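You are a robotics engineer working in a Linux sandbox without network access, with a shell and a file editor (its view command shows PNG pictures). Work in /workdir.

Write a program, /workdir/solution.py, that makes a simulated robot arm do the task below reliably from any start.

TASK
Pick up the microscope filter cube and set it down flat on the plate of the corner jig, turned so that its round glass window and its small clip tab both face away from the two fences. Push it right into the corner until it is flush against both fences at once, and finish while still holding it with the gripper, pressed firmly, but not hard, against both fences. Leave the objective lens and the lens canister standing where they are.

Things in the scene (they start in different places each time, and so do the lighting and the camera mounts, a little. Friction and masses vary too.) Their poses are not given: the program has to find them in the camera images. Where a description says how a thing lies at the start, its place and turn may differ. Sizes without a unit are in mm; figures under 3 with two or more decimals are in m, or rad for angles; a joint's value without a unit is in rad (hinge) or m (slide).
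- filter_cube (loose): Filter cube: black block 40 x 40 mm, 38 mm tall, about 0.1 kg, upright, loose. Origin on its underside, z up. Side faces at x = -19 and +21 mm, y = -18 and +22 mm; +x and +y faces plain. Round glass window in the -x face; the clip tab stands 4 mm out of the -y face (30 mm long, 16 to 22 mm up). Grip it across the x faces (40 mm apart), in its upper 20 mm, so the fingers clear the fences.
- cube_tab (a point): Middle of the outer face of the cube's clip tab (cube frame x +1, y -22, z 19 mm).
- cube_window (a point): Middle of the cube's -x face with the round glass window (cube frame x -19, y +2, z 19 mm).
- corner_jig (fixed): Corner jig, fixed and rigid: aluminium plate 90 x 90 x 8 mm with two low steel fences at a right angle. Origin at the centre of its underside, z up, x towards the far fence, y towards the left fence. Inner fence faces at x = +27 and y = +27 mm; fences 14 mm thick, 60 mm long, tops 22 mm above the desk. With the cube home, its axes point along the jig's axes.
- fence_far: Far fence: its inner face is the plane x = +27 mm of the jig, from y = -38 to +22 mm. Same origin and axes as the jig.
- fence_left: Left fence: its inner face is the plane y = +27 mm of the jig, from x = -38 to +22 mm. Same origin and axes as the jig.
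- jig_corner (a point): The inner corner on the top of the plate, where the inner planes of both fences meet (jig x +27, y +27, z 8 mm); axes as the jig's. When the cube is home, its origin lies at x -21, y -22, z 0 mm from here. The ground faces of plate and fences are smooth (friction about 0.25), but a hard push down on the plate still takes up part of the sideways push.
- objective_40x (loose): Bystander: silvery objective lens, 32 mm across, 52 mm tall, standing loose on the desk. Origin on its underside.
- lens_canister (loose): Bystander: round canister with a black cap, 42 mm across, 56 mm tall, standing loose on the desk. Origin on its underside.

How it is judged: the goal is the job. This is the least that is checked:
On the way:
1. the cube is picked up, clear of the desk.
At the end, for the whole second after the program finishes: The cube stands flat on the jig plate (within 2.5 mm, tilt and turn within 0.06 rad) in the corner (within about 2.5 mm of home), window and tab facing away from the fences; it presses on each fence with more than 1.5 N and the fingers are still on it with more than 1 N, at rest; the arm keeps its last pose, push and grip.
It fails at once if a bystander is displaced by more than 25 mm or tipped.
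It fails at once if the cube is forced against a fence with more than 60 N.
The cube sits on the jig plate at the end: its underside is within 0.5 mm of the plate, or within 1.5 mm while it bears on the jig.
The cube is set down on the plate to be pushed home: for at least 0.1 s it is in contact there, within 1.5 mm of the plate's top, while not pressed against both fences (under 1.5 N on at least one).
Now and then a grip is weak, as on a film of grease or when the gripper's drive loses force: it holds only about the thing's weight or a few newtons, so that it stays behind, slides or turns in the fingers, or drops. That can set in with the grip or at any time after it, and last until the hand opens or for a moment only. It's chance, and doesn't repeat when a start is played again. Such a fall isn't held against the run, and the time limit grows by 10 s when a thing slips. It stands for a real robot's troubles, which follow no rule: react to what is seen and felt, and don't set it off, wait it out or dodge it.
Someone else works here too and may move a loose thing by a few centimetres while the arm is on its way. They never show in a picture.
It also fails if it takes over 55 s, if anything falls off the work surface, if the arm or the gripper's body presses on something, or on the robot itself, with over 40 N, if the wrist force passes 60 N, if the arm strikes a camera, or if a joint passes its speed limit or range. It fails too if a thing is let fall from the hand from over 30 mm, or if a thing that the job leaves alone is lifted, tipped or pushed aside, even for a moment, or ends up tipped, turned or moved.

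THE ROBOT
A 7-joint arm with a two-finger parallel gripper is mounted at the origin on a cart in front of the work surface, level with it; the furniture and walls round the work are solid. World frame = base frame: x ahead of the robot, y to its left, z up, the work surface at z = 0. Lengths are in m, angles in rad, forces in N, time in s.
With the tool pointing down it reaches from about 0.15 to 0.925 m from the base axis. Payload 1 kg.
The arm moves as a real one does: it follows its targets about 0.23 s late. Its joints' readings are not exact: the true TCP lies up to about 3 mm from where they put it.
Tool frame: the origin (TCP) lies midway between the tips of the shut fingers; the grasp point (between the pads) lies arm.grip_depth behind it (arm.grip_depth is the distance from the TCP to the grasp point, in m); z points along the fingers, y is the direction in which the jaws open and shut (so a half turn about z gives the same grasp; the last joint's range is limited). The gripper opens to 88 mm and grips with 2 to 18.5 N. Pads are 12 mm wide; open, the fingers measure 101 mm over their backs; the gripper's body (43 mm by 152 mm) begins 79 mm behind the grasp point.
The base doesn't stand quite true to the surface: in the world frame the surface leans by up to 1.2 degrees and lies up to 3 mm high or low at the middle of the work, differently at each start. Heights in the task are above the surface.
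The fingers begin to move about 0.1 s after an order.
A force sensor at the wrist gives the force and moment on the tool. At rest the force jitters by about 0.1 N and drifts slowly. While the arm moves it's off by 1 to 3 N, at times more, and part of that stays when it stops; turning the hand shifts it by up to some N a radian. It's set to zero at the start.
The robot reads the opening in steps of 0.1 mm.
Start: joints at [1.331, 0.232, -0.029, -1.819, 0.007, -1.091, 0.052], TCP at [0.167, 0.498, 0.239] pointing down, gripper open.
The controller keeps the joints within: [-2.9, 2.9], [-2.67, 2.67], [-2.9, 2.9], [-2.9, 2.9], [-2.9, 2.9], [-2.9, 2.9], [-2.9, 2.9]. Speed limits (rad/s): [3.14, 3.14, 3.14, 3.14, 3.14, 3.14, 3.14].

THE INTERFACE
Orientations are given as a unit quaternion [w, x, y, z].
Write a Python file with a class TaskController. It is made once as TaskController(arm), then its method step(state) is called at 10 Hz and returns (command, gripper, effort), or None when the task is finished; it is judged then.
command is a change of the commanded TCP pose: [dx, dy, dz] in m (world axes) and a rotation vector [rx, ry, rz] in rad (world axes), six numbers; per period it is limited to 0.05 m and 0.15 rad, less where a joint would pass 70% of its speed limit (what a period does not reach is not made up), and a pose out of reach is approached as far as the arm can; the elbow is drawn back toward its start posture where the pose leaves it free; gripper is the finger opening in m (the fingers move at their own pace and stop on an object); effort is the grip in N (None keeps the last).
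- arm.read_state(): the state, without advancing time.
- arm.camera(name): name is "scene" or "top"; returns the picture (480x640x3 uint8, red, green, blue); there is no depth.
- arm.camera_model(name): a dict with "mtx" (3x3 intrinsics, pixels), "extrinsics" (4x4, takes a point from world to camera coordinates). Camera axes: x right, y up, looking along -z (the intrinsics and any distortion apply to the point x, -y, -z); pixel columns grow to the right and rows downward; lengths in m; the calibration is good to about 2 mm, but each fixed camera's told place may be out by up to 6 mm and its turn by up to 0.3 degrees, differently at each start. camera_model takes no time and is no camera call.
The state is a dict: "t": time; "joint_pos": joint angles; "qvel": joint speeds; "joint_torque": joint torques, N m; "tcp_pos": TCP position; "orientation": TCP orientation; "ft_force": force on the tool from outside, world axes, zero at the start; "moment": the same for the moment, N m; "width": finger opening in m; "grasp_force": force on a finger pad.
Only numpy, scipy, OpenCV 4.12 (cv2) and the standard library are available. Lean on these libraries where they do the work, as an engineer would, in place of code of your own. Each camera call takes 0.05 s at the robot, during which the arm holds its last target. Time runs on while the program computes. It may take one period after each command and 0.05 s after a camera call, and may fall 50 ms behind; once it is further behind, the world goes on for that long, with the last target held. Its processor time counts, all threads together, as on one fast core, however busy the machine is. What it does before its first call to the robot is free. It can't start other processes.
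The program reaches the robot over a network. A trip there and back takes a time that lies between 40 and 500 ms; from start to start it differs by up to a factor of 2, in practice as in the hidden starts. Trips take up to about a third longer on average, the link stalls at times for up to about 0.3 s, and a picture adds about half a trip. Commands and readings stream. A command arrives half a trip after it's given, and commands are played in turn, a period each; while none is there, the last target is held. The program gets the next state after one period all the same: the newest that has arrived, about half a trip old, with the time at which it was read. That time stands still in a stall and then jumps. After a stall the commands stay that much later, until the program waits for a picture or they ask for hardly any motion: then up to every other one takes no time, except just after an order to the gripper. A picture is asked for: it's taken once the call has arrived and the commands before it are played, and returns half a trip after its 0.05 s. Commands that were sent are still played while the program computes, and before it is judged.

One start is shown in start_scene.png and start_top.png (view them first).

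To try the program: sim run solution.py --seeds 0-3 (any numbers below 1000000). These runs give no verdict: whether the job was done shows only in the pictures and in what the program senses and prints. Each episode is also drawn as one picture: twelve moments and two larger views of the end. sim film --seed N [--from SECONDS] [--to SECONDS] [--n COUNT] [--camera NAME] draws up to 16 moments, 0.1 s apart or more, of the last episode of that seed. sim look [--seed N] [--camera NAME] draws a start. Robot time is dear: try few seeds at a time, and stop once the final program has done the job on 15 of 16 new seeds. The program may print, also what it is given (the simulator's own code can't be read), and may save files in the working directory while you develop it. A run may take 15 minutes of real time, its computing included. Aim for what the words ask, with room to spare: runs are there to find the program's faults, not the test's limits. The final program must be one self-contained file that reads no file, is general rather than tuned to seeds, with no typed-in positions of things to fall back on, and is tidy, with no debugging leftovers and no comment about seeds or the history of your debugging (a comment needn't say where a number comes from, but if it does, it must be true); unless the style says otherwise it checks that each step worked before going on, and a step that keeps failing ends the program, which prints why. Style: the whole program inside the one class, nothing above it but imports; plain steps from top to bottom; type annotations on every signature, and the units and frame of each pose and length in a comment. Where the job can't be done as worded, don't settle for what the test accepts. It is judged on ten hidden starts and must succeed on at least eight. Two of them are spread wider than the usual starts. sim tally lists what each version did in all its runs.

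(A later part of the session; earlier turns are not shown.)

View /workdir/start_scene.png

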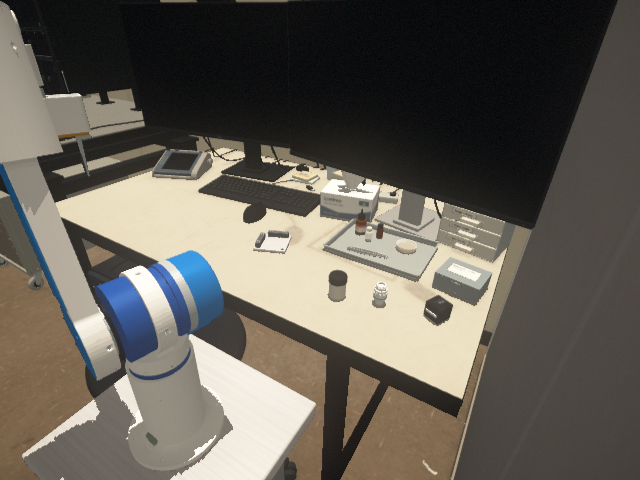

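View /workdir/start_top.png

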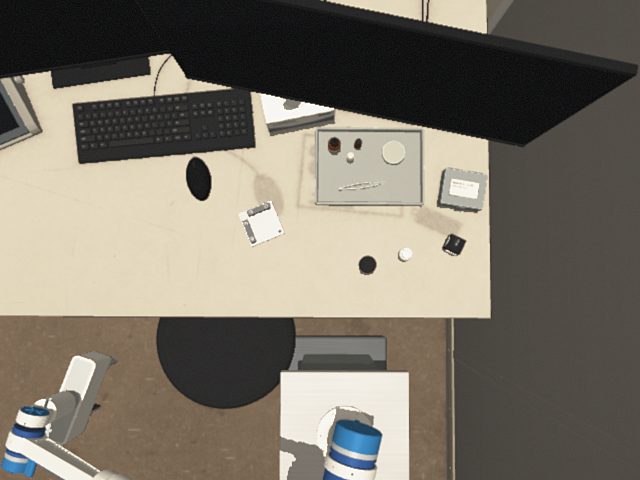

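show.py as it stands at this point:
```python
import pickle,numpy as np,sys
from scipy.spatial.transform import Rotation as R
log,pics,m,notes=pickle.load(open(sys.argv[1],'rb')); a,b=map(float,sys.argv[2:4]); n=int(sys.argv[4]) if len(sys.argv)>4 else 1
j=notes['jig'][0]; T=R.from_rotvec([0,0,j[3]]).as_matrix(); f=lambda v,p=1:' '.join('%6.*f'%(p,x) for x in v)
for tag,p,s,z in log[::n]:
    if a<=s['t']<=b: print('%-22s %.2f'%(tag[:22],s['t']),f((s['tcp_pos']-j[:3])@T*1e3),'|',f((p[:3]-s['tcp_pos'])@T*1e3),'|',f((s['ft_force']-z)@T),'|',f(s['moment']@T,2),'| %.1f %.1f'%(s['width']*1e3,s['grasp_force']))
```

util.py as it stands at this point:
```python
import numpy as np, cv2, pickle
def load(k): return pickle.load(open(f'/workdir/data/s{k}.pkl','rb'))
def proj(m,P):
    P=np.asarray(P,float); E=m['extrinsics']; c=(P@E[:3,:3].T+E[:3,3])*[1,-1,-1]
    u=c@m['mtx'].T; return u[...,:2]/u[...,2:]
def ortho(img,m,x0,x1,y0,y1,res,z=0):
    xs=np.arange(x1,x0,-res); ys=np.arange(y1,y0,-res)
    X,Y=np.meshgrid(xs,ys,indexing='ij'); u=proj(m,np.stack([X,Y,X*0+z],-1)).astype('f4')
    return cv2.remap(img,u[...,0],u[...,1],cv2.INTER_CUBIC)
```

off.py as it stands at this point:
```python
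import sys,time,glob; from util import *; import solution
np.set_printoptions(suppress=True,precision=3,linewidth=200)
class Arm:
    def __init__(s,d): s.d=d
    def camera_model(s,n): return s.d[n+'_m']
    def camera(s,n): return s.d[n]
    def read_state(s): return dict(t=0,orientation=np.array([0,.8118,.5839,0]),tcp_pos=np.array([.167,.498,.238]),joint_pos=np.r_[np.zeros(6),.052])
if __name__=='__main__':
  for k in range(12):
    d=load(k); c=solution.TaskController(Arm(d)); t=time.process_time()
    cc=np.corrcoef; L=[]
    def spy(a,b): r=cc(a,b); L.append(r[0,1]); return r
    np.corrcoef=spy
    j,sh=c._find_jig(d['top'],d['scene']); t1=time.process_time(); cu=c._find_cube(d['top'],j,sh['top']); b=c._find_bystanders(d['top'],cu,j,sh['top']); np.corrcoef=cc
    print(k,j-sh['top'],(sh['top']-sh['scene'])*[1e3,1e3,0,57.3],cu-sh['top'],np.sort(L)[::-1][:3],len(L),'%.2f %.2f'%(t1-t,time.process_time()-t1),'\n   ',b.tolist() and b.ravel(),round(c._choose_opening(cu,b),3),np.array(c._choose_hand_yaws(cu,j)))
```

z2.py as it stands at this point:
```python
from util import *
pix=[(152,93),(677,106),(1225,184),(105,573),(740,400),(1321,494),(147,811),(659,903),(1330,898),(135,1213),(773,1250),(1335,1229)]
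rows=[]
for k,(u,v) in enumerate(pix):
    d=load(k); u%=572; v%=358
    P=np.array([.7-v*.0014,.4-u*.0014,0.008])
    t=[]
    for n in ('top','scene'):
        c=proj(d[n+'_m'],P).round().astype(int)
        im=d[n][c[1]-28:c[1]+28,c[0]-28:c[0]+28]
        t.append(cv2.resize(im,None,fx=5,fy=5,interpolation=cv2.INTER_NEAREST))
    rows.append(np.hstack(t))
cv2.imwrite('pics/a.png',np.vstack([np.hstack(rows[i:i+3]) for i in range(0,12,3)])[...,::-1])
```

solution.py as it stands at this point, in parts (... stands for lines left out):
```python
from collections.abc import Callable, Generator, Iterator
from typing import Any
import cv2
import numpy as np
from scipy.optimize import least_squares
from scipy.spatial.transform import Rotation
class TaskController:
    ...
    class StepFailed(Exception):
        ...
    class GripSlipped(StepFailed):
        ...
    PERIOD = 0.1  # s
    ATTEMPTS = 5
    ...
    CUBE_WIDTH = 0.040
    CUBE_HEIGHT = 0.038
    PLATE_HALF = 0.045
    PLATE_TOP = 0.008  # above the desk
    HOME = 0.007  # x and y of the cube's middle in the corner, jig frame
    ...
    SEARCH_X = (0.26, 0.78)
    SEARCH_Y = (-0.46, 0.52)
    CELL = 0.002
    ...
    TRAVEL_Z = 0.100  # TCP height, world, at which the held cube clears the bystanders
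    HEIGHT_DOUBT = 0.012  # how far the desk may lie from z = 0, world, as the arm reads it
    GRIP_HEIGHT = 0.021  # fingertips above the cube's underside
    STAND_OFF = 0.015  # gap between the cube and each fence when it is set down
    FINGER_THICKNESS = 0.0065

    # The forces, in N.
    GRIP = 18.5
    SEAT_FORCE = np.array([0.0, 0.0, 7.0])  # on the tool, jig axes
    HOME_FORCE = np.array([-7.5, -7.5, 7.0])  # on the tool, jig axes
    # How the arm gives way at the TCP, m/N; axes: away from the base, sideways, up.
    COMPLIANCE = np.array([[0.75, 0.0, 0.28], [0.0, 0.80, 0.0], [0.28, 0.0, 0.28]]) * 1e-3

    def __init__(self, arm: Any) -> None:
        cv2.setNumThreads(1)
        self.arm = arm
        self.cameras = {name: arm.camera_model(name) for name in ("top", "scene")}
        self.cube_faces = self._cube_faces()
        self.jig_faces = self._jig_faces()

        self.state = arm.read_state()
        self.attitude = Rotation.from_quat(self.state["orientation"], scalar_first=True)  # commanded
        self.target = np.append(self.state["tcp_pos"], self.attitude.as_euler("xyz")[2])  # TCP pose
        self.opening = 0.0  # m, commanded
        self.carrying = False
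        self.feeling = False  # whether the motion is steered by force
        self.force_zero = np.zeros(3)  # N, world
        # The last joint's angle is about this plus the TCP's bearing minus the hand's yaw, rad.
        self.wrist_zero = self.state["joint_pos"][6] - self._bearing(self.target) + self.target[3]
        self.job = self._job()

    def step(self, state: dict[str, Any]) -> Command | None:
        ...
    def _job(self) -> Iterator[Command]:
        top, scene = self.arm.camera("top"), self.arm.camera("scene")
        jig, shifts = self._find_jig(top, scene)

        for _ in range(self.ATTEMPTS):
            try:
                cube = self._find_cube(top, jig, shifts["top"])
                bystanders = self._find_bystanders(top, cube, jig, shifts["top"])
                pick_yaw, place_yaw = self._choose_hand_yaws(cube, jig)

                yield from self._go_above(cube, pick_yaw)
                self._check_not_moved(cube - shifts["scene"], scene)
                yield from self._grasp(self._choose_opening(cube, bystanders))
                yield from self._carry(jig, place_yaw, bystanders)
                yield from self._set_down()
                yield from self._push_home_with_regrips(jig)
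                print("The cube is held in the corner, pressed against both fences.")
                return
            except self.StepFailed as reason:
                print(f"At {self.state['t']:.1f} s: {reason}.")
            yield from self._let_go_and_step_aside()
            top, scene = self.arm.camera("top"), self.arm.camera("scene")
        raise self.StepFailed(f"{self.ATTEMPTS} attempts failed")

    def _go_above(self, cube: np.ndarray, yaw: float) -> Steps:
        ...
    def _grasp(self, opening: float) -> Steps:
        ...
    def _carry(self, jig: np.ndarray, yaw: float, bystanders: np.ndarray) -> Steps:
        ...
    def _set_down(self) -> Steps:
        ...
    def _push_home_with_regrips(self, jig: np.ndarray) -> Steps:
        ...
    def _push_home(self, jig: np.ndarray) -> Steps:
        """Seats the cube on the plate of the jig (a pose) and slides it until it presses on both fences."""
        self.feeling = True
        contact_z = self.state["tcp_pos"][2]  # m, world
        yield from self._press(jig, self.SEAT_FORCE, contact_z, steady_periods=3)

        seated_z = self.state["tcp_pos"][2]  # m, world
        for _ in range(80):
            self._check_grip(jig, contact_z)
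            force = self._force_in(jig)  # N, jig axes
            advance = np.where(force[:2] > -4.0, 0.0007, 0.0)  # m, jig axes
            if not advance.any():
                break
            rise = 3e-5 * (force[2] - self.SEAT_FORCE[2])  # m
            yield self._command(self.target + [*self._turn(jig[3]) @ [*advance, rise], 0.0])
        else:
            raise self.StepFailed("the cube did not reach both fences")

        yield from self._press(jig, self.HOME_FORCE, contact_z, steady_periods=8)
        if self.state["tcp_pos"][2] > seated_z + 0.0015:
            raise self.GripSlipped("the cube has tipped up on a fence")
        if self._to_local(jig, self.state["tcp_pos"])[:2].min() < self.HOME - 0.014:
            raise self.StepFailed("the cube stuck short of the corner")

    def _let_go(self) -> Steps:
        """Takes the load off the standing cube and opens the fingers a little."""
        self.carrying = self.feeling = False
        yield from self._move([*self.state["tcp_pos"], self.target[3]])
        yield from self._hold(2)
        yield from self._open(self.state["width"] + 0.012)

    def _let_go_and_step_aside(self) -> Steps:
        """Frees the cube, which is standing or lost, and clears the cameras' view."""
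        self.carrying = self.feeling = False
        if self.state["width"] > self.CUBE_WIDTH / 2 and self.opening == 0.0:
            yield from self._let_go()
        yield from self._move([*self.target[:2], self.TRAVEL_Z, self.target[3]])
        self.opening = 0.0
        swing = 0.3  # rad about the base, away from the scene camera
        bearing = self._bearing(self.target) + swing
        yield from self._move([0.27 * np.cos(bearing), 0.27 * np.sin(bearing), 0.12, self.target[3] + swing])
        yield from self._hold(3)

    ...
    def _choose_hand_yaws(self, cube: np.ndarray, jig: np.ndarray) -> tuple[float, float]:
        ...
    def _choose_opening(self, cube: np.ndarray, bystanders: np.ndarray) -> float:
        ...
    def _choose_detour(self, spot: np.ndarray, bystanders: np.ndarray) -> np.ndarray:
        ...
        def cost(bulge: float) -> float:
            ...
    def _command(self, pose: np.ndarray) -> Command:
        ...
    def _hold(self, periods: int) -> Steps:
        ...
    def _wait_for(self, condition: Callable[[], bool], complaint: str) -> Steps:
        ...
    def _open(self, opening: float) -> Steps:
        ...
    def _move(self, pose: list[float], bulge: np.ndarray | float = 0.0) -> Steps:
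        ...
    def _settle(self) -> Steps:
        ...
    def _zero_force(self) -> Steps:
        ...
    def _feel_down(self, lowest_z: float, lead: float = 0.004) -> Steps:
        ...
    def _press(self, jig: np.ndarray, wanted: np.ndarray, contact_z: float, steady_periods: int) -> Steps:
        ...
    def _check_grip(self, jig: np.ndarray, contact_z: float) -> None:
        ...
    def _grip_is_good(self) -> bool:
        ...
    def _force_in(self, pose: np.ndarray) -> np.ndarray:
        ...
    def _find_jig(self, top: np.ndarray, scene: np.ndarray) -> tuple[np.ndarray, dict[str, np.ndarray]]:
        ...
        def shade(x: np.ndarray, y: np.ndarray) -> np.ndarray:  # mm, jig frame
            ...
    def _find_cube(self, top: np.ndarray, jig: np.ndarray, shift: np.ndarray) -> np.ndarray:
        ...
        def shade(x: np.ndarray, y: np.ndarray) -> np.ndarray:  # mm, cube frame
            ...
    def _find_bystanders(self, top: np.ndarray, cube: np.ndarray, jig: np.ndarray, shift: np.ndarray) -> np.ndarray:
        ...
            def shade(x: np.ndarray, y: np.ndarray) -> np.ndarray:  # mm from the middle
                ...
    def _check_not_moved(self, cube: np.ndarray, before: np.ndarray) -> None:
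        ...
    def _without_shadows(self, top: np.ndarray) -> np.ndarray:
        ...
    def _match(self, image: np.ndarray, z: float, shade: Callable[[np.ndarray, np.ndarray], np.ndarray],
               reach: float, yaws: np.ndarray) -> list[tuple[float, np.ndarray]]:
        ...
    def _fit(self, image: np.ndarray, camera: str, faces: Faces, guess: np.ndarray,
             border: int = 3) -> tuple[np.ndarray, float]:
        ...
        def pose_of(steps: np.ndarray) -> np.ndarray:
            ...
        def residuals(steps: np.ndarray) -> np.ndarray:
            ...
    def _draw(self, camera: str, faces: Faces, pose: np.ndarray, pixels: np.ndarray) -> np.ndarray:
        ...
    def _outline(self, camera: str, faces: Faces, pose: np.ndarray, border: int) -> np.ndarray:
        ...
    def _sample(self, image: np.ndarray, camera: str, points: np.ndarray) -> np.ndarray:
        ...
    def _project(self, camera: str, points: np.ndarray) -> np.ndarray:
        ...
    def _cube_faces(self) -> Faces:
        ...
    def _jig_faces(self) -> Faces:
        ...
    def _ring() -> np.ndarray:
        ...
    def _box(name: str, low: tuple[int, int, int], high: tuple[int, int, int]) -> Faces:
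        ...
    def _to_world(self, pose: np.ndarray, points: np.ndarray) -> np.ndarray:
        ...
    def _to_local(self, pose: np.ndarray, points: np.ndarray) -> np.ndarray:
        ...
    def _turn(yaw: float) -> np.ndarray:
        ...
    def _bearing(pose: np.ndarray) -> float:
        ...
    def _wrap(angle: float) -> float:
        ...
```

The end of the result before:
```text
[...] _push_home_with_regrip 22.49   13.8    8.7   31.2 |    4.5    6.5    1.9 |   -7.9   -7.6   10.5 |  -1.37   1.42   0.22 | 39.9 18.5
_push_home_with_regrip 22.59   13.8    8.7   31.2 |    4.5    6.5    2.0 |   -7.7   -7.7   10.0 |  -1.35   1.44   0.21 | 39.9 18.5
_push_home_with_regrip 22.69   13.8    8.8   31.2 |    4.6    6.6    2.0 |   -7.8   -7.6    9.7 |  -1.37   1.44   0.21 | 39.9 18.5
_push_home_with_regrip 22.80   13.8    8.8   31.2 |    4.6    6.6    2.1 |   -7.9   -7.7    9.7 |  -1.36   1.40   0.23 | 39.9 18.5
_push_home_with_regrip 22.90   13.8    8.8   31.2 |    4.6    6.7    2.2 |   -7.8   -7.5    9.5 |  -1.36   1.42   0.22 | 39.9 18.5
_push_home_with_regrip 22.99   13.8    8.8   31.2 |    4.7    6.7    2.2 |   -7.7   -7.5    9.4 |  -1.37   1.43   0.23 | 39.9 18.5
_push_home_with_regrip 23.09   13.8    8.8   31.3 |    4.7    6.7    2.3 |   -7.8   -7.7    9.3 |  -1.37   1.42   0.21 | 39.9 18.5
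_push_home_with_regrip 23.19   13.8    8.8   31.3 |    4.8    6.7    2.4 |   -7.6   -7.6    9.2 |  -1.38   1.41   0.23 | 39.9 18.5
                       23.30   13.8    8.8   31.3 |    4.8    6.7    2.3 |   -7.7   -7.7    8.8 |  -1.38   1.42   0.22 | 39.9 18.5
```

```bash
cd /workdir; cat > ed.py <<'E'
s=open('/workdir/solution.py').read()
def between(a,b,new):
    global s
    i=s.index(a); j=s.index(b,i); s=s[:i]+new+s[j:]
def rep(a,b):
    global s
    assert a in s,a
    s=s.replace(a,b)
def save(): open('/workdir/solution.py','w').write(s)
E
python3 - <<'E'
from ed import *
rep("self.GRIP\n","self.grip\n")
rep('''    GRIP = 18.5
''','''    FIRM_GRIP = 18.5
    SOFT_GRIP = 5.5  # lets the cube swivel flat between the pads
''')
rep("        self.carrying = False\n        self.feeling","        self.grip = self.FIRM_GRIP  # N, commanded\n        self.carrying = False\n        self.feeling")
rep('''        yield from self._press(jig, self.SEAT_FORCE, contact_z, steady_periods=3)
''','''        self.grip = self.SOFT_GRIP
        yield from self._press(jig, self.SEAT_FORCE, contact_z, steady_periods=6)
        self.grip = self.FIRM_GRIP
        yield from self._hold(4)
''')
rep('''        self.carrying = self.feeling = False
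        yield from self._move([*self.state''','''        self.carrying = self.feeling = False
        self.grip = self.FIRM_GRIP
        yield from self._move([*self.state''')
save()
E
cat solution.py wrap.txt tilt.txt > dev_tilt.py; sim run dev_tilt.py --seeds 4 | tee o.txt; python3 show.py $(grep -o '/workdir/logs/.*pkl' o.txt) 16.5 21; python3 show.py logs/220123674_1531.pkl 16.8 18.5
```

```text
seed 4: ran (26.76 s, 0.62 s of it while the program computed)
  peaks (forces smoothed over 0.04 s; joint_speed as a share of its limit): {'wrist_N': 14.95, 'joint_speed': 0.33}
  printed:
    jig [0.64  0.166 0.    5.904] gap [3.6 2.3 0.  0.5]
    cube [ 0.462 -0.021  0.     5.754] open 0.066 by [[0.471, -0.121, 0.021], [0.459, -0.269, 0.016]]
    The cube is held in the corner, pressed against both fences.
    _go_above 0.0 _grasp 4.3 _carry 10.5 _set_down 14.3 _push_home_with_regrips 17.0  25.4
    end F [-7.8 -7.8  8.7] tcp-home [ 6.8 -0.3  1.3] maxq7 1.32 /workdir/logs/220210470_1577.pkl
seed 4 drawn, picture: /workdir/pics/film_18_4.png
1 run
_set_down/_feel_down   16.59   -8.0   -7.5   34.1 |   -0.0   -0.5   -4.0 |    0.3   -0.2   -0.1 |   0.01  -0.01   0.00 | 39.9 18.5
_set_down/_feel_down   16.69   -8.0   -7.5   33.2 |   -0.0   -0.5   -4.0 |    0.0   -0.1    0.3 |   0.01   0.01   0.01 | 39.9 18.5
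_set_down/_feel_down   16.80   -8.0   -7.5   32.2 |   -0.0   -0.5   -4.0 |    0.1   -0.1    0.1 |  -0.00   0.01  -0.01 | 39.9 18.5
_set_down/_feel_down   16.89   -7.8   -7.5   31.6 |   -0.2   -0.5   -1.0 |   -0.5   -0.6    3.3 |  -0.03   0.12   0.00 | 39.9 18.5
_push_home_with_regrip 17.00   -7.4   -7.3   31.5 |   -0.7   -0.7   -0.9 |   -1.0   -0.6    6.3 |  -0.01   0.24   0.02 | 39.9 18.5
_push_home_with_regrip 17.10   -7.1   -7.3   30.9 |   -1.1   -0.9   -0.6 |   -0.1   -0.7    2.7 |  -0.06   0.02   0.00 | 40.0 5.5
_push_home_with_regrip 17.19   -7.2   -7.4   30.5 |   -1.1   -0.9   -0.2 |    0.2   -0.5    2.8 |  -0.04   0.01   0.00 | 40.0 5.5
_push_home_with_regrip 17.29   -7.3   -7.4   30.5 |   -1.1   -1.1   -0.4 |    0.3   -0.4    2.9 |  -0.02  -0.04   0.00 | 40.0 5.5
_push_home_with_regrip 17.40   -7.5   -7.4   30.5 |   -1.0   -1.2   -0.5 |    0.6   -0.2    2.9 |   0.02  -0.07  -0.00 | 40.0 5.5
_push_home_with_regrip 17.49   -8.0   -7.5   30.2 |   -0.6   -1.2   -0.4 |    0.6    0.0    2.5 |   0.01  -0.07  -0.01 | 40.0 5.5
_push_home_with_regrip 17.60   -8.3   -7.8   30.0 |   -0.3   -0.9   -0.3 |    0.7   -0.2    2.5 |   0.02  -0.06  -0.02 | 40.0 5.5
_push_home_with_regrip 17.70   -8.5   -8.0   29.9 |   -0.2   -0.8   -0.3 |    0.6    0.2    2.4 |   0.02  -0.04  -0.02 | 40.0 5.5
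_push_home_with_regrip 17.80   -8.6   -8.2   29.8 |   -0.1   -0.8   -0.3 |    0.6    0.0    2.5 |   0.05  -0.06  -0.01 | 40.0 5.5
_push_home_with_regrip 17.90   -8.7   -8.3   29.7 |   -0.1   -0.7   -0.4 |    0.4    0.1    2.7 |   0.02  -0.04  -0.01 | 40.0 5.5
_push_home_with_regrip 18.00   -8.7   -8.5   29.6 |   -0.2   -0.6   -0.4 |    0.3   -0.2    3.0 |  -0.01  -0.02   0.02 | 40.0 5.5
_push_home_with_regrip 18.10   -8.8   -8.5   29.6 |   -0.2   -0.7   -0.6 |    0.5   -0.2    2.5 |   0.01  -0.04  -0.00 | 40.0 5.5
_push_home_with_regrip 18.20   -8.8   -8.5   29.6 |   -0.2   -0.8   -0.7 |    0.7   -0.1    2.4 |   0.01  -0.07  -0.00 | 40.0 5.5
_push_home_with_regrip 18.29   -8.8   -8.5   29.6 |   -0.3   -0.9   -0.8 |    0.5   -0.1    2.5 |   0.03  -0.07  -0.01 | 40.0 5.5
_push_home_with_regrip 18.39   -8.8   -8.5   29.6 |   -0.3   -1.0   -0.9 |    0.7   -0.1    2.8 |   0.04  -0.06  -0.01 | 40.0 5.5
_push_home_with_regrip 18.50   -8.8   -8.6   29.5 |   -0.4   -1.1   -1.0 |    0.5   -0.2    3.0 |   0.04  -0.05   0.00 | 40.0 5.5
_push_home_with_regrip 18.60   -8.8   -8.7   29.5 |   -0.4   -1.0   -1.1 |    0.5   -0.0    3.6 |   0.03  -0.03  -0.01 | 40.0 5.5
_push_home_with_regrip 18.69   -8.8   -8.7   29.5 |   -0.4   -1.1   -1.2 |    0.5   -0.2    4.6 |   0.04   0.02  -0.01 | 40.0 5.5
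_push_home_with_regrip 18.80   -8.9   -8.7   29.5 |   -0.5   -1.1   -1.2 |    0.5   -0.0    4.7 |   0.07   0.03   0.00 | 40.0 5.5
_push_home_with_regrip 18.89   -8.9   -8.7   29.5 |   -0.5   -1.2   -1.3 |    0.3   -0.0    5.4 |   0.06   0.04  -0.00 | 40.0 5.5
_push_home_with_regrip 18.99   -8.9   -8.7   29.5 |   -0.5   -1.2   -1.3 |    0.4   -0.0    6.1 |   0.08   0.06   0.00 | 40.0 5.5
_push_home_with_regrip 19.10   -8.9   -8.7   29.5 |   -0.4   -1.2   -1.2 |    0.4    0.1    7.0 |   0.08   0.11  -0.01 | 40.0 5.5
_push_home_with_regrip 19.20   -8.8   -8.7   29.5 |   -0.4   -1.2   -1.2 |    0.4    0.0    6.9 |   0.07   0.10  -0.01 | 40.0 5.5
_push_home_with_regrip 19.29   -8.8   -8.7   29.5 |   -0.4   -1.2   -1.2 |    0.4    0.2    6.9 |   0.11   0.10  -0.00 | 39.9 18.5
_push_home_with_regrip 19.40   -8.8   -8.7   29.5 |   -0.4   -1.2   -1.2 |    0.2    0.2    7.0 |   0.10   0.10  -0.01 | 39.9 18.5
_push_home_with_regrip 19.50   -8.8   -8.7   29.5 |   -0.4   -1.2   -1.2 |    0.3    0.3    6.9 |   0.10   0.08  -0.02 | 39.9 18.5
_push_home_with_regrip 19.59   -8.8   -8.7   29.5 |    0.3   -0.5   -1.3 |    0.3    0.4    6.7 |   0.11   0.10  -0.00 | 39.9 18.5
_push_home_with_regrip 19.70   -8.8   -8.7   29.5 |    1.0    0.2   -1.3 |    0.3   -0.0    6.6 |   0.13   0.08  -0.01 | 39.9 18.5
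_push_home_with_regrip 19.80   -8.8   -8.7   29.5 |    1.7    0.9   -1.3 |    0.3    0.4    6.7 |   0.11   0.08  -0.01 | 39.9 18.5
_push_home_with_regrip 19.89   -8.8   -8.7   29.5 |    2.4    1.6   -1.3 |    0.2    0.3    6.8 |   0.11   0.07   0.03 | 39.9 18.5
_push_home_with_regrip 19.99   -8.8   -8.7   29.5 |    3.1    2.3   -1.4 |    0.4    0.0    5.0 |   0.08   0.05  -0.00 | 39.9 18.5
_push_home_with_regrip 20.10   -8.5   -8.4   29.4 |    3.4    2.8   -1.3 |   -0.8   -0.5    6.8 |  -0.05   0.30   0.01 | 39.9 18.5
_push_home_with_regrip 20.19   -7.7   -7.8   29.4 |    3.3    2.8   -1.3 |   -0.9   -0.5    7.0 |  -0.03   0.31   0.01 | 39.9 18.5
_push_home_with_regrip 20.29   -6.9   -7.2   29.4 |    3.2    2.9   -1.3 |   -0.8   -0.6    7.0 |  -0.04   0.31   0.02 | 39.9 18.5
_push_home_with_regrip 20.40   -6.0   -6.5   29.4 |    3.1    3.0   -1.3 |   -0.7   -0.4    7.0 |  -0.02   0.31  -0.01 | 39.9 18.5
_push_home_with_regrip 20.49   -5.3   -6.0   29.4 |    3.1    3.2   -1.3 |   -1.0   -0.5    7.0 |  -0.01   0.30   0.02 | 39.9 18.5
_push_home_with_regrip 20.60   -4.5   -5.4   29.4 |    2.9    3.3   -1.3 |   -0.8   -0.6    6.9 |  -0.02   0.30   0.01 | 39.9 18.5
_push_home_with_regrip 20.69   -3.8   -4.9   29.4 |    2.9    3.5   -1.2 |   -0.7   -0.5    6.8 |  -0.03   0.31   0.02 | 39.9 18.5
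_push_home_with_regrip 20.79   -3.0   -4.4   29.3 |    2.8    3.6   -1.2 |   -1.2   -0.7    6.7 |  -0.02   0.30   0.01 | 39.9 18.5
_push_home_with_regrip 20.89   -2.2   -3.8   29.3 |    2.8    3.8   -1.2 |   -0.8   -0.6    6.6 |  -0.04   0.31   0.01 | 39.9 18.5
_push_home_with_regrip 21.00   -1.4   -3.2   29.3 |    2.6    3.9   -1.2 |   -1.1   -0.6    6.6 |  -0.02   0.30   0.01 | 39.9 18.5
_set_down/_feel_down   16.80   -8.0   -7.5   32.2 |   -0.0   -0.5   -4.0 |    0.1   -0.1    0.1 |  -0.02  -0.00   0.00 | 39.9 18.5
_set_down/_feel_down   16.89   -7.9   -7.5   31.5 |   -0.1   -0.5   -4.0 |   -0.5   -0.6    2.4 |  -0.01   0.11  -0.01 | 39.9 18.5
_set_down/_feel_down   17.00   -7.5   -7.4   31.3 |   -0.5   -0.6   -1.0 |   -0.9   -0.6    5.5 |  -0.03   0.20   0.02 | 39.9 18.5
_push_home_with_regrip 17.10   -7.1   -7.3   31.2 |   -0.9   -0.8   -0.8 |   -1.3   -0.9    9.0 |  -0.02   0.34   0.00 | 39.9 18.5
_push_home_with_regrip 17.19   -7.0   -7.2   31.1 |   -1.1   -0.9   -0.8 |   -1.3   -0.9    9.8 |   0.01   0.32   0.01 | 39.9 18.5
_push_home_with_regrip 17.29   -6.9   -7.1   31.2 |   -1.2   -1.0   -0.8 |   -1.3   -0.9    9.2 |  -0.03   0.34   0.02 | 39.9 18.5
_push_home_with_regrip 17.40   -6.9   -7.1   31.2 |   -1.3   -1.0   -0.8 |   -0.6   -0.4    8.0 |   0.05   0.20   0.01 | 39.9 18.5
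_push_home_with_regrip 17.49   -6.9   -7.1   31.2 |   -1.3   -1.0   -0.8 |   -0.2   -0.1    7.1 |   0.09   0.11  -0.00 | 39.9 18.5
_push_home_with_regrip 17.60   -6.9   -7.1   31.2 |   -0.6   -0.3   -0.8 |    0.2   -0.3    6.9 |   0.11   0.08  -0.01 | 39.9 18.5
_push_home_with_regrip 17.70   -6.9   -7.1   31.2 |    0.1    0.4   -0.8 |   -0.1   -0.0    6.7 |   0.10   0.06  -0.01 | 39.9 18.5
_push_home_with_regrip 17.80   -6.9   -7.1   31.2 |    0.8    1.1   -0.9 |   -0.1   -0.1    6.4 |   0.09   0.05   0.01 | 39.9 18.5
_push_home_with_regrip 17.90   -6.9   -7.0   31.3 |    1.5    1.7   -1.1 |    0.2    0.2    3.9 |   0.09  -0.05  -0.01 | 39.9 18.5
_push_home_with_regrip 18.00   -6.9   -7.0   31.3 |    2.2    2.3   -1.1 |   -0.3   -0.4    5.3 |  -0.01   0.09   0.01 | 39.9 18.5
_push_home_with_regrip 18.10   -6.5   -6.5   31.3 |    2.5    2.6   -1.1 |   -0.6   -1.0    6.2 |  -0.06   0.17   0.01 | 39.9 18.5
_push_home_with_regrip 18.20   -5.6   -5.8   31.3 |    2.3    2.5   -1.1 |   -0.5   -1.0    6.6 |  -0.06   0.21  -0.00 | 39.9 18.5
_push_home_with_regrip 18.29   -4.9   -5.1   31.2 |    2.3    2.6   -1.1 |   -0.8   -1.0    6.4 |  -0.05   0.19   0.01 | 39.9 18.5
_push_home_with_regrip 18.39   -4.1   -4.4   31.2 |    2.2    2.6   -1.1 |   -0.6   -1.1    6.7 |  -0.06   0.21   0.01 | 39.9 18.5
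_push_home_with_regrip 18.50   -3.4   -3.8   31.2 |    2.2    2.6   -1.1 |   -0.9   -1.0    6.8 |  -0.06   0.23   0.02 | 39.9 18.5
```

```bash
cd /workdir; sed -i 's/SOFT_GRIP = 5.5/SOFT_GRIP = 6.5/' solution.py
sed -i 's/^            s.save(); print(. .\.join(s.marks))/            s.arm.camera("scene"); s.save(); print(" ".join(s.marks))/' wrap.txt; grep -n 'camera("scene")' wrap.txt
cat > ends.py <<'E'
import sys,re; from util import *; import off, solution
txt=open(sys.argv[1]).read(); o=[]
for blk in re.split(r'\n(?=seed \d+:)',txt):
    f=re.search(r'/workdir/logs/\S+pkl',blk)
    if not f: continue
    log,pics,m,notes=pickle.load(open(f[0],'rb')); c=solution.TaskController(off.Arm({k+'_m':v for k,v in m.items()}))
    j,sh=notes['jig']; j=j-sh['scene']; home=np.append(c._to_world(j,np.array([.007,.007,.008])),j[3])
    x,y=proj(m['scene'],home[:3]+[0,0,.015]).round().astype(int); K=8; H=24
    a=cv2.resize((255*(pics[-1][2][y-H:y+H,x-H:x+H]/255)**.65).astype('u1'),None,fx=K,fy=K,interpolation=cv2.INTER_CUBIC)
    for n,P in c._box('',(-20,-20,0),(20,20,38)):
        for u in (c._project('scene',c._to_world(home,P))-[x-H,y-H]+.5)*K: cv2.circle(a,tuple(u.round().astype(int).tolist()),3,(255,0,0),-1)
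    cv2.putText(a,re.search(r'seed (\d+)',blk)[1],(5,25),0,.9,(255,255,0),2); o.append(a)
o+=[o[0]*0]*(-len(o)%4)
cv2.imwrite('pics/a.png',np.vstack([np.hstack(o[i:i+4]) for i in range(0,len(o),4)])[...,::-1])
E
cat solution.py wrap.txt > dev.py; sim run dev.py --seeds 20-27 > o1.txt; grep -v drawn o1.txt; python3 ends.py o1.txt
```

View /workdir/pics/a.png

```text
23:            s.arm.camera("scene"); s.save(); print(" ".join(s.marks))
seed 20: ran (52.68 s, 1.94 s of it while the program computed)
  peaks (forces smoothed over 0.04 s; joint_speed as a share of its limit): {'wrist_N': 16.09, 'joint_speed': 0.28}; upsets: ['filter_cube was moved 26 mm at 2.7 s']
  printed:
    jig [0.53  0.219 0.    0.03 ] gap [6.7 5.9 0.  1.3]
    At 4.5 s: the cube has been moved.
    At 7.0 s: no upright cube is to be seen.
    cube [ 0.475 -0.116  0.     4.821] open 0.066 by [[0.425, -0.047, 0.021], [0.435, -0.251, 0.016]]
    At 17.7 s: the cube slipped out of the fingers.
    cube [ 0.475 -0.115  0.     4.832] open 0.066 by [[0.425, -0.047, 0.021], [0.435, -0.251, 0.016]]
    At 27.8 s: the cube slipped out of the fingers.
    cube [ 0.474 -0.106  0.     4.845] open 0.066 by [[0.425, -0.047, 0.021], [0.435, -0.251, 0.016]]
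    The cube is held in the corner, pressed against both fences.
    _go_above 0.0 _let_go_and_step_aside 4.5 _go_above 9.1 _grasp 12.2 _carry 17.1 _let_go_and_step_aside 17.7 _go_above 19.6 _grasp 22.5 _carry 27.2 _let_go_and_step_aside 27.8 _go_above 29.7 _grasp 32.5 _carry 37.9 _set_down 41.4 _push_home_with_regrips 44.7  51.2
    end F [-7.1 -7.2  8.3] tcp-home [ 1.5  3.9 -0.7] maxq7 1.15 /workdir/logs/220292588_1631.pkl
seed 21: ran (23.46 s, 0.56 s of it while the program computed)
  peaks (forces smoothed over 0.04 s; joint_speed as a share of its limit): {'wrist_N': 13.75, 'joint_speed': 0.58}
  printed:
    jig [0.555 0.199 0.    5.913] gap [6.2 2.7 0.  0. ]
    cube [ 0.43  -0.269  0.     0.957] open 0.066 by [[0.496, -0.024, 0.021], [0.716, 0.038, 0.021], [0.486, -0.13, 0.016]]
    The cube is held in the corner, pressed against both fences.
    _go_above 0.0 _grasp 4.8 _carry 9.6 _set_down 13.4 _push_home_with_regrips 16.5  22.0
    end F [-7.4 -7.3  8.3] tcp-home [-1.9 -9.3 -0.8] maxq7 2.33 /workdir/logs/220292610_1632.pkl
seed 22: ran (28.97 s, 0.52 s of it while the program computed)
  peaks (forces smoothed over 0.04 s; joint_speed as a share of its limit): {'wrist_N': 19.28, 'joint_speed': 0.65}
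  printed:
    jig [0.525 0.153 0.    0.135] gap [-10.9  -3.    0.    0.2]
    cube [ 0.362 -0.241  0.     0.291] open 0.066 by [[0.461, -0.27, 0.021], [0.455, 0.018, 0.016]]
    The cube is held in the corner, pressed against both fences.
    _go_above 0.0 _grasp 4.7 _carry 10.7 _set_down 14.5 _push_home_with_regrips 17.5  27.5
    end F [-7.5 -7.1  7.4] tcp-home [5.7 2.7 1.8] maxq7 2.62 /workdir/logs/220292436_1634.pkl
seed 23: ran (40.22 s, 1.16 s of it while the program computed)
  peaks (forces smoothed over 0.04 s; joint_speed as a share of its limit): {'wrist_N': 17.02, 'joint_speed': 0.65}; upsets: ['filter_cube was moved 27 mm at 3.2 s']
  printed:
    jig [0.457 0.24  0.    5.937] gap [-1.   5.   0.   0.2]
    At 5.0 s: the cube has been moved.
    cube [ 0.5   -0.237  0.     1.831] open 0.066 by [[0.495, -0.106, 0.021], [0.495, -0.008, 0.016], [0.409, 0.044, 0.016]]
    At 25.9 s: the cube slid or turned in the fingers.
    The cube is held in the corner, pressed against both fences.
    _go_above 0.0 _let_go_and_step_aside 5.0 _go_above 7.6 _grasp 10.9 _carry 15.6 _set_down 19.9 _push_home_with_regrips 22.7  38.8
    end F [-7.  -7.1  7.8] tcp-home [-0.3  2.7  1.1] maxq7 2.44 /workdir/logs/220292449_1641.pkl
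seed 24: ran (31.0 s, 0.54 s of it while the program computed)
  peaks (forces smoothed over 0.04 s; joint_speed as a share of its limit): {'wrist_N': 18.0, 'joint_speed': 0.24}; upsets: ['filter_cube was moved 35 mm at 2.1 s']
  printed:
    jig [0.374 0.249 0.    0.009] gap [-1.  -6.6  0.  -0.2]
    At 3.6 s: the cube has been moved.
    cube [0.413 0.026 0.    4.911] open 0.066 by [[0.505, -0.256, 0.021], [0.703, 0.036, 0.021], [0.433, -0.128, 0.016]]
    The cube is held in the corner, pressed against both fences.
    _go_above 0.0 _let_go_and_step_aside 3.6 _go_above 5.9 _grasp 8.6 _carry 14.1 _set_down 17.4 _push_home_with_regrips 20.1  29.4
    end F [-7.6 -7.   7.1] tcp-home [  5.4 -13.8   3.6] maxq7 0.99 /workdir/logs/220353619_1673.pkl
seed 25: ran (26.65 s, 0.64 s of it while the program computed)
  peaks (forces smoothed over 0.04 s; joint_speed as a share of its limit): {'wrist_N': 18.89, 'joint_speed': 0.54}
  printed:
    jig [0.393 0.208 0.    6.159] gap [-1.5 -5.9  0.  -0.5]
    cube [ 0.442 -0.119  0.     1.206] open 0.066 by [[0.41, -0.028, 0.021], [0.486, -0.294, 0.016]]
    The cube is held in the corner, pressed against both fences.
    _go_above 0.0 _grasp 4.4 _carry 9.6 _set_down 13.2 _push_home_with_regrips 16.1  25.2
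    end F [-6.9 -7.   6.8] tcp-home [ 6.  10.8  1.2] maxq7 2.23 /workdir/logs/220369084_1688.pkl
seed 26: ran (54.25 s, 0.5 s of it while the program computed)
  peaks (forces smoothed over 0.04 s; joint_speed as a share of its limit): {'wrist_N': 19.9, 'joint_speed': 0.33}
  printed:
    jig [0.483 0.156 0.    0.189] gap [-5.4 -3.1  0.   0.6]
    cube [ 0.41  -0.226  0.     4.189] open 0.066 by [[0.471, -0.168, 0.021], [0.477, -0.0, 0.016]]
    At 26.3 s: the cube stuck short of the corner.
    cube [0.489 0.164 0.008 0.198] open 0.066 by [[0.471, -0.168, 0.021], [0.477, -0.0, 0.016]]
    The cube is held in the corner, pressed against both fences.
    _go_above 0.0 _grasp 4.4 _carry 9.6 _set_down 14.0 _push_home_with_regrips 16.9 _let_go_and_step_aside 26.3 _go_above 29.6 _grasp 32.7 _carry 38.5 _set_down 40.8 _push_home_with_regrips 44.4  52.7
    end F [-7.5 -6.9  7. ] tcp-home [ 7.6  1.2 -2.8] maxq7 1.45 /workdir/logs/220385422_1701.pkl
seed 27: ran (32.99 s, 0.68 s of it while the program computed)
  peaks (forces smoothed over 0.04 s; joint_speed as a share of its limit): {'wrist_N': 14.8, 'joint_speed': 0.54}; upsets: ['filter_cube was moved 32 mm at 2.4 s']
  printed:
    jig [0.407 0.271 0.    6.121] gap [-0.3  7.   0.  -0.3]
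    At 4.2 s: the cube has been moved.
    cube [ 0.443 -0.028  0.     1.955] open 0.066 by [[0.457, -0.163, 0.021], [0.709, 0.033, 0.021], [0.445, -0.253, 0.016]]
    The cube is held in the corner, pressed against both fences.
    _go_above 0.0 _let_go_and_step_aside 4.2 _go_above 6.5 _grasp 9.5 _carry 15.5 _set_down 19.9 _push_home_with_regrips 23.6  31.5
    end F [-7.1 -7.3  7.5] tcp-home [-0.4 -4.2  5.3] maxq7 2.35 /workdir/logs/220430591_1713.pkl
8 run
```

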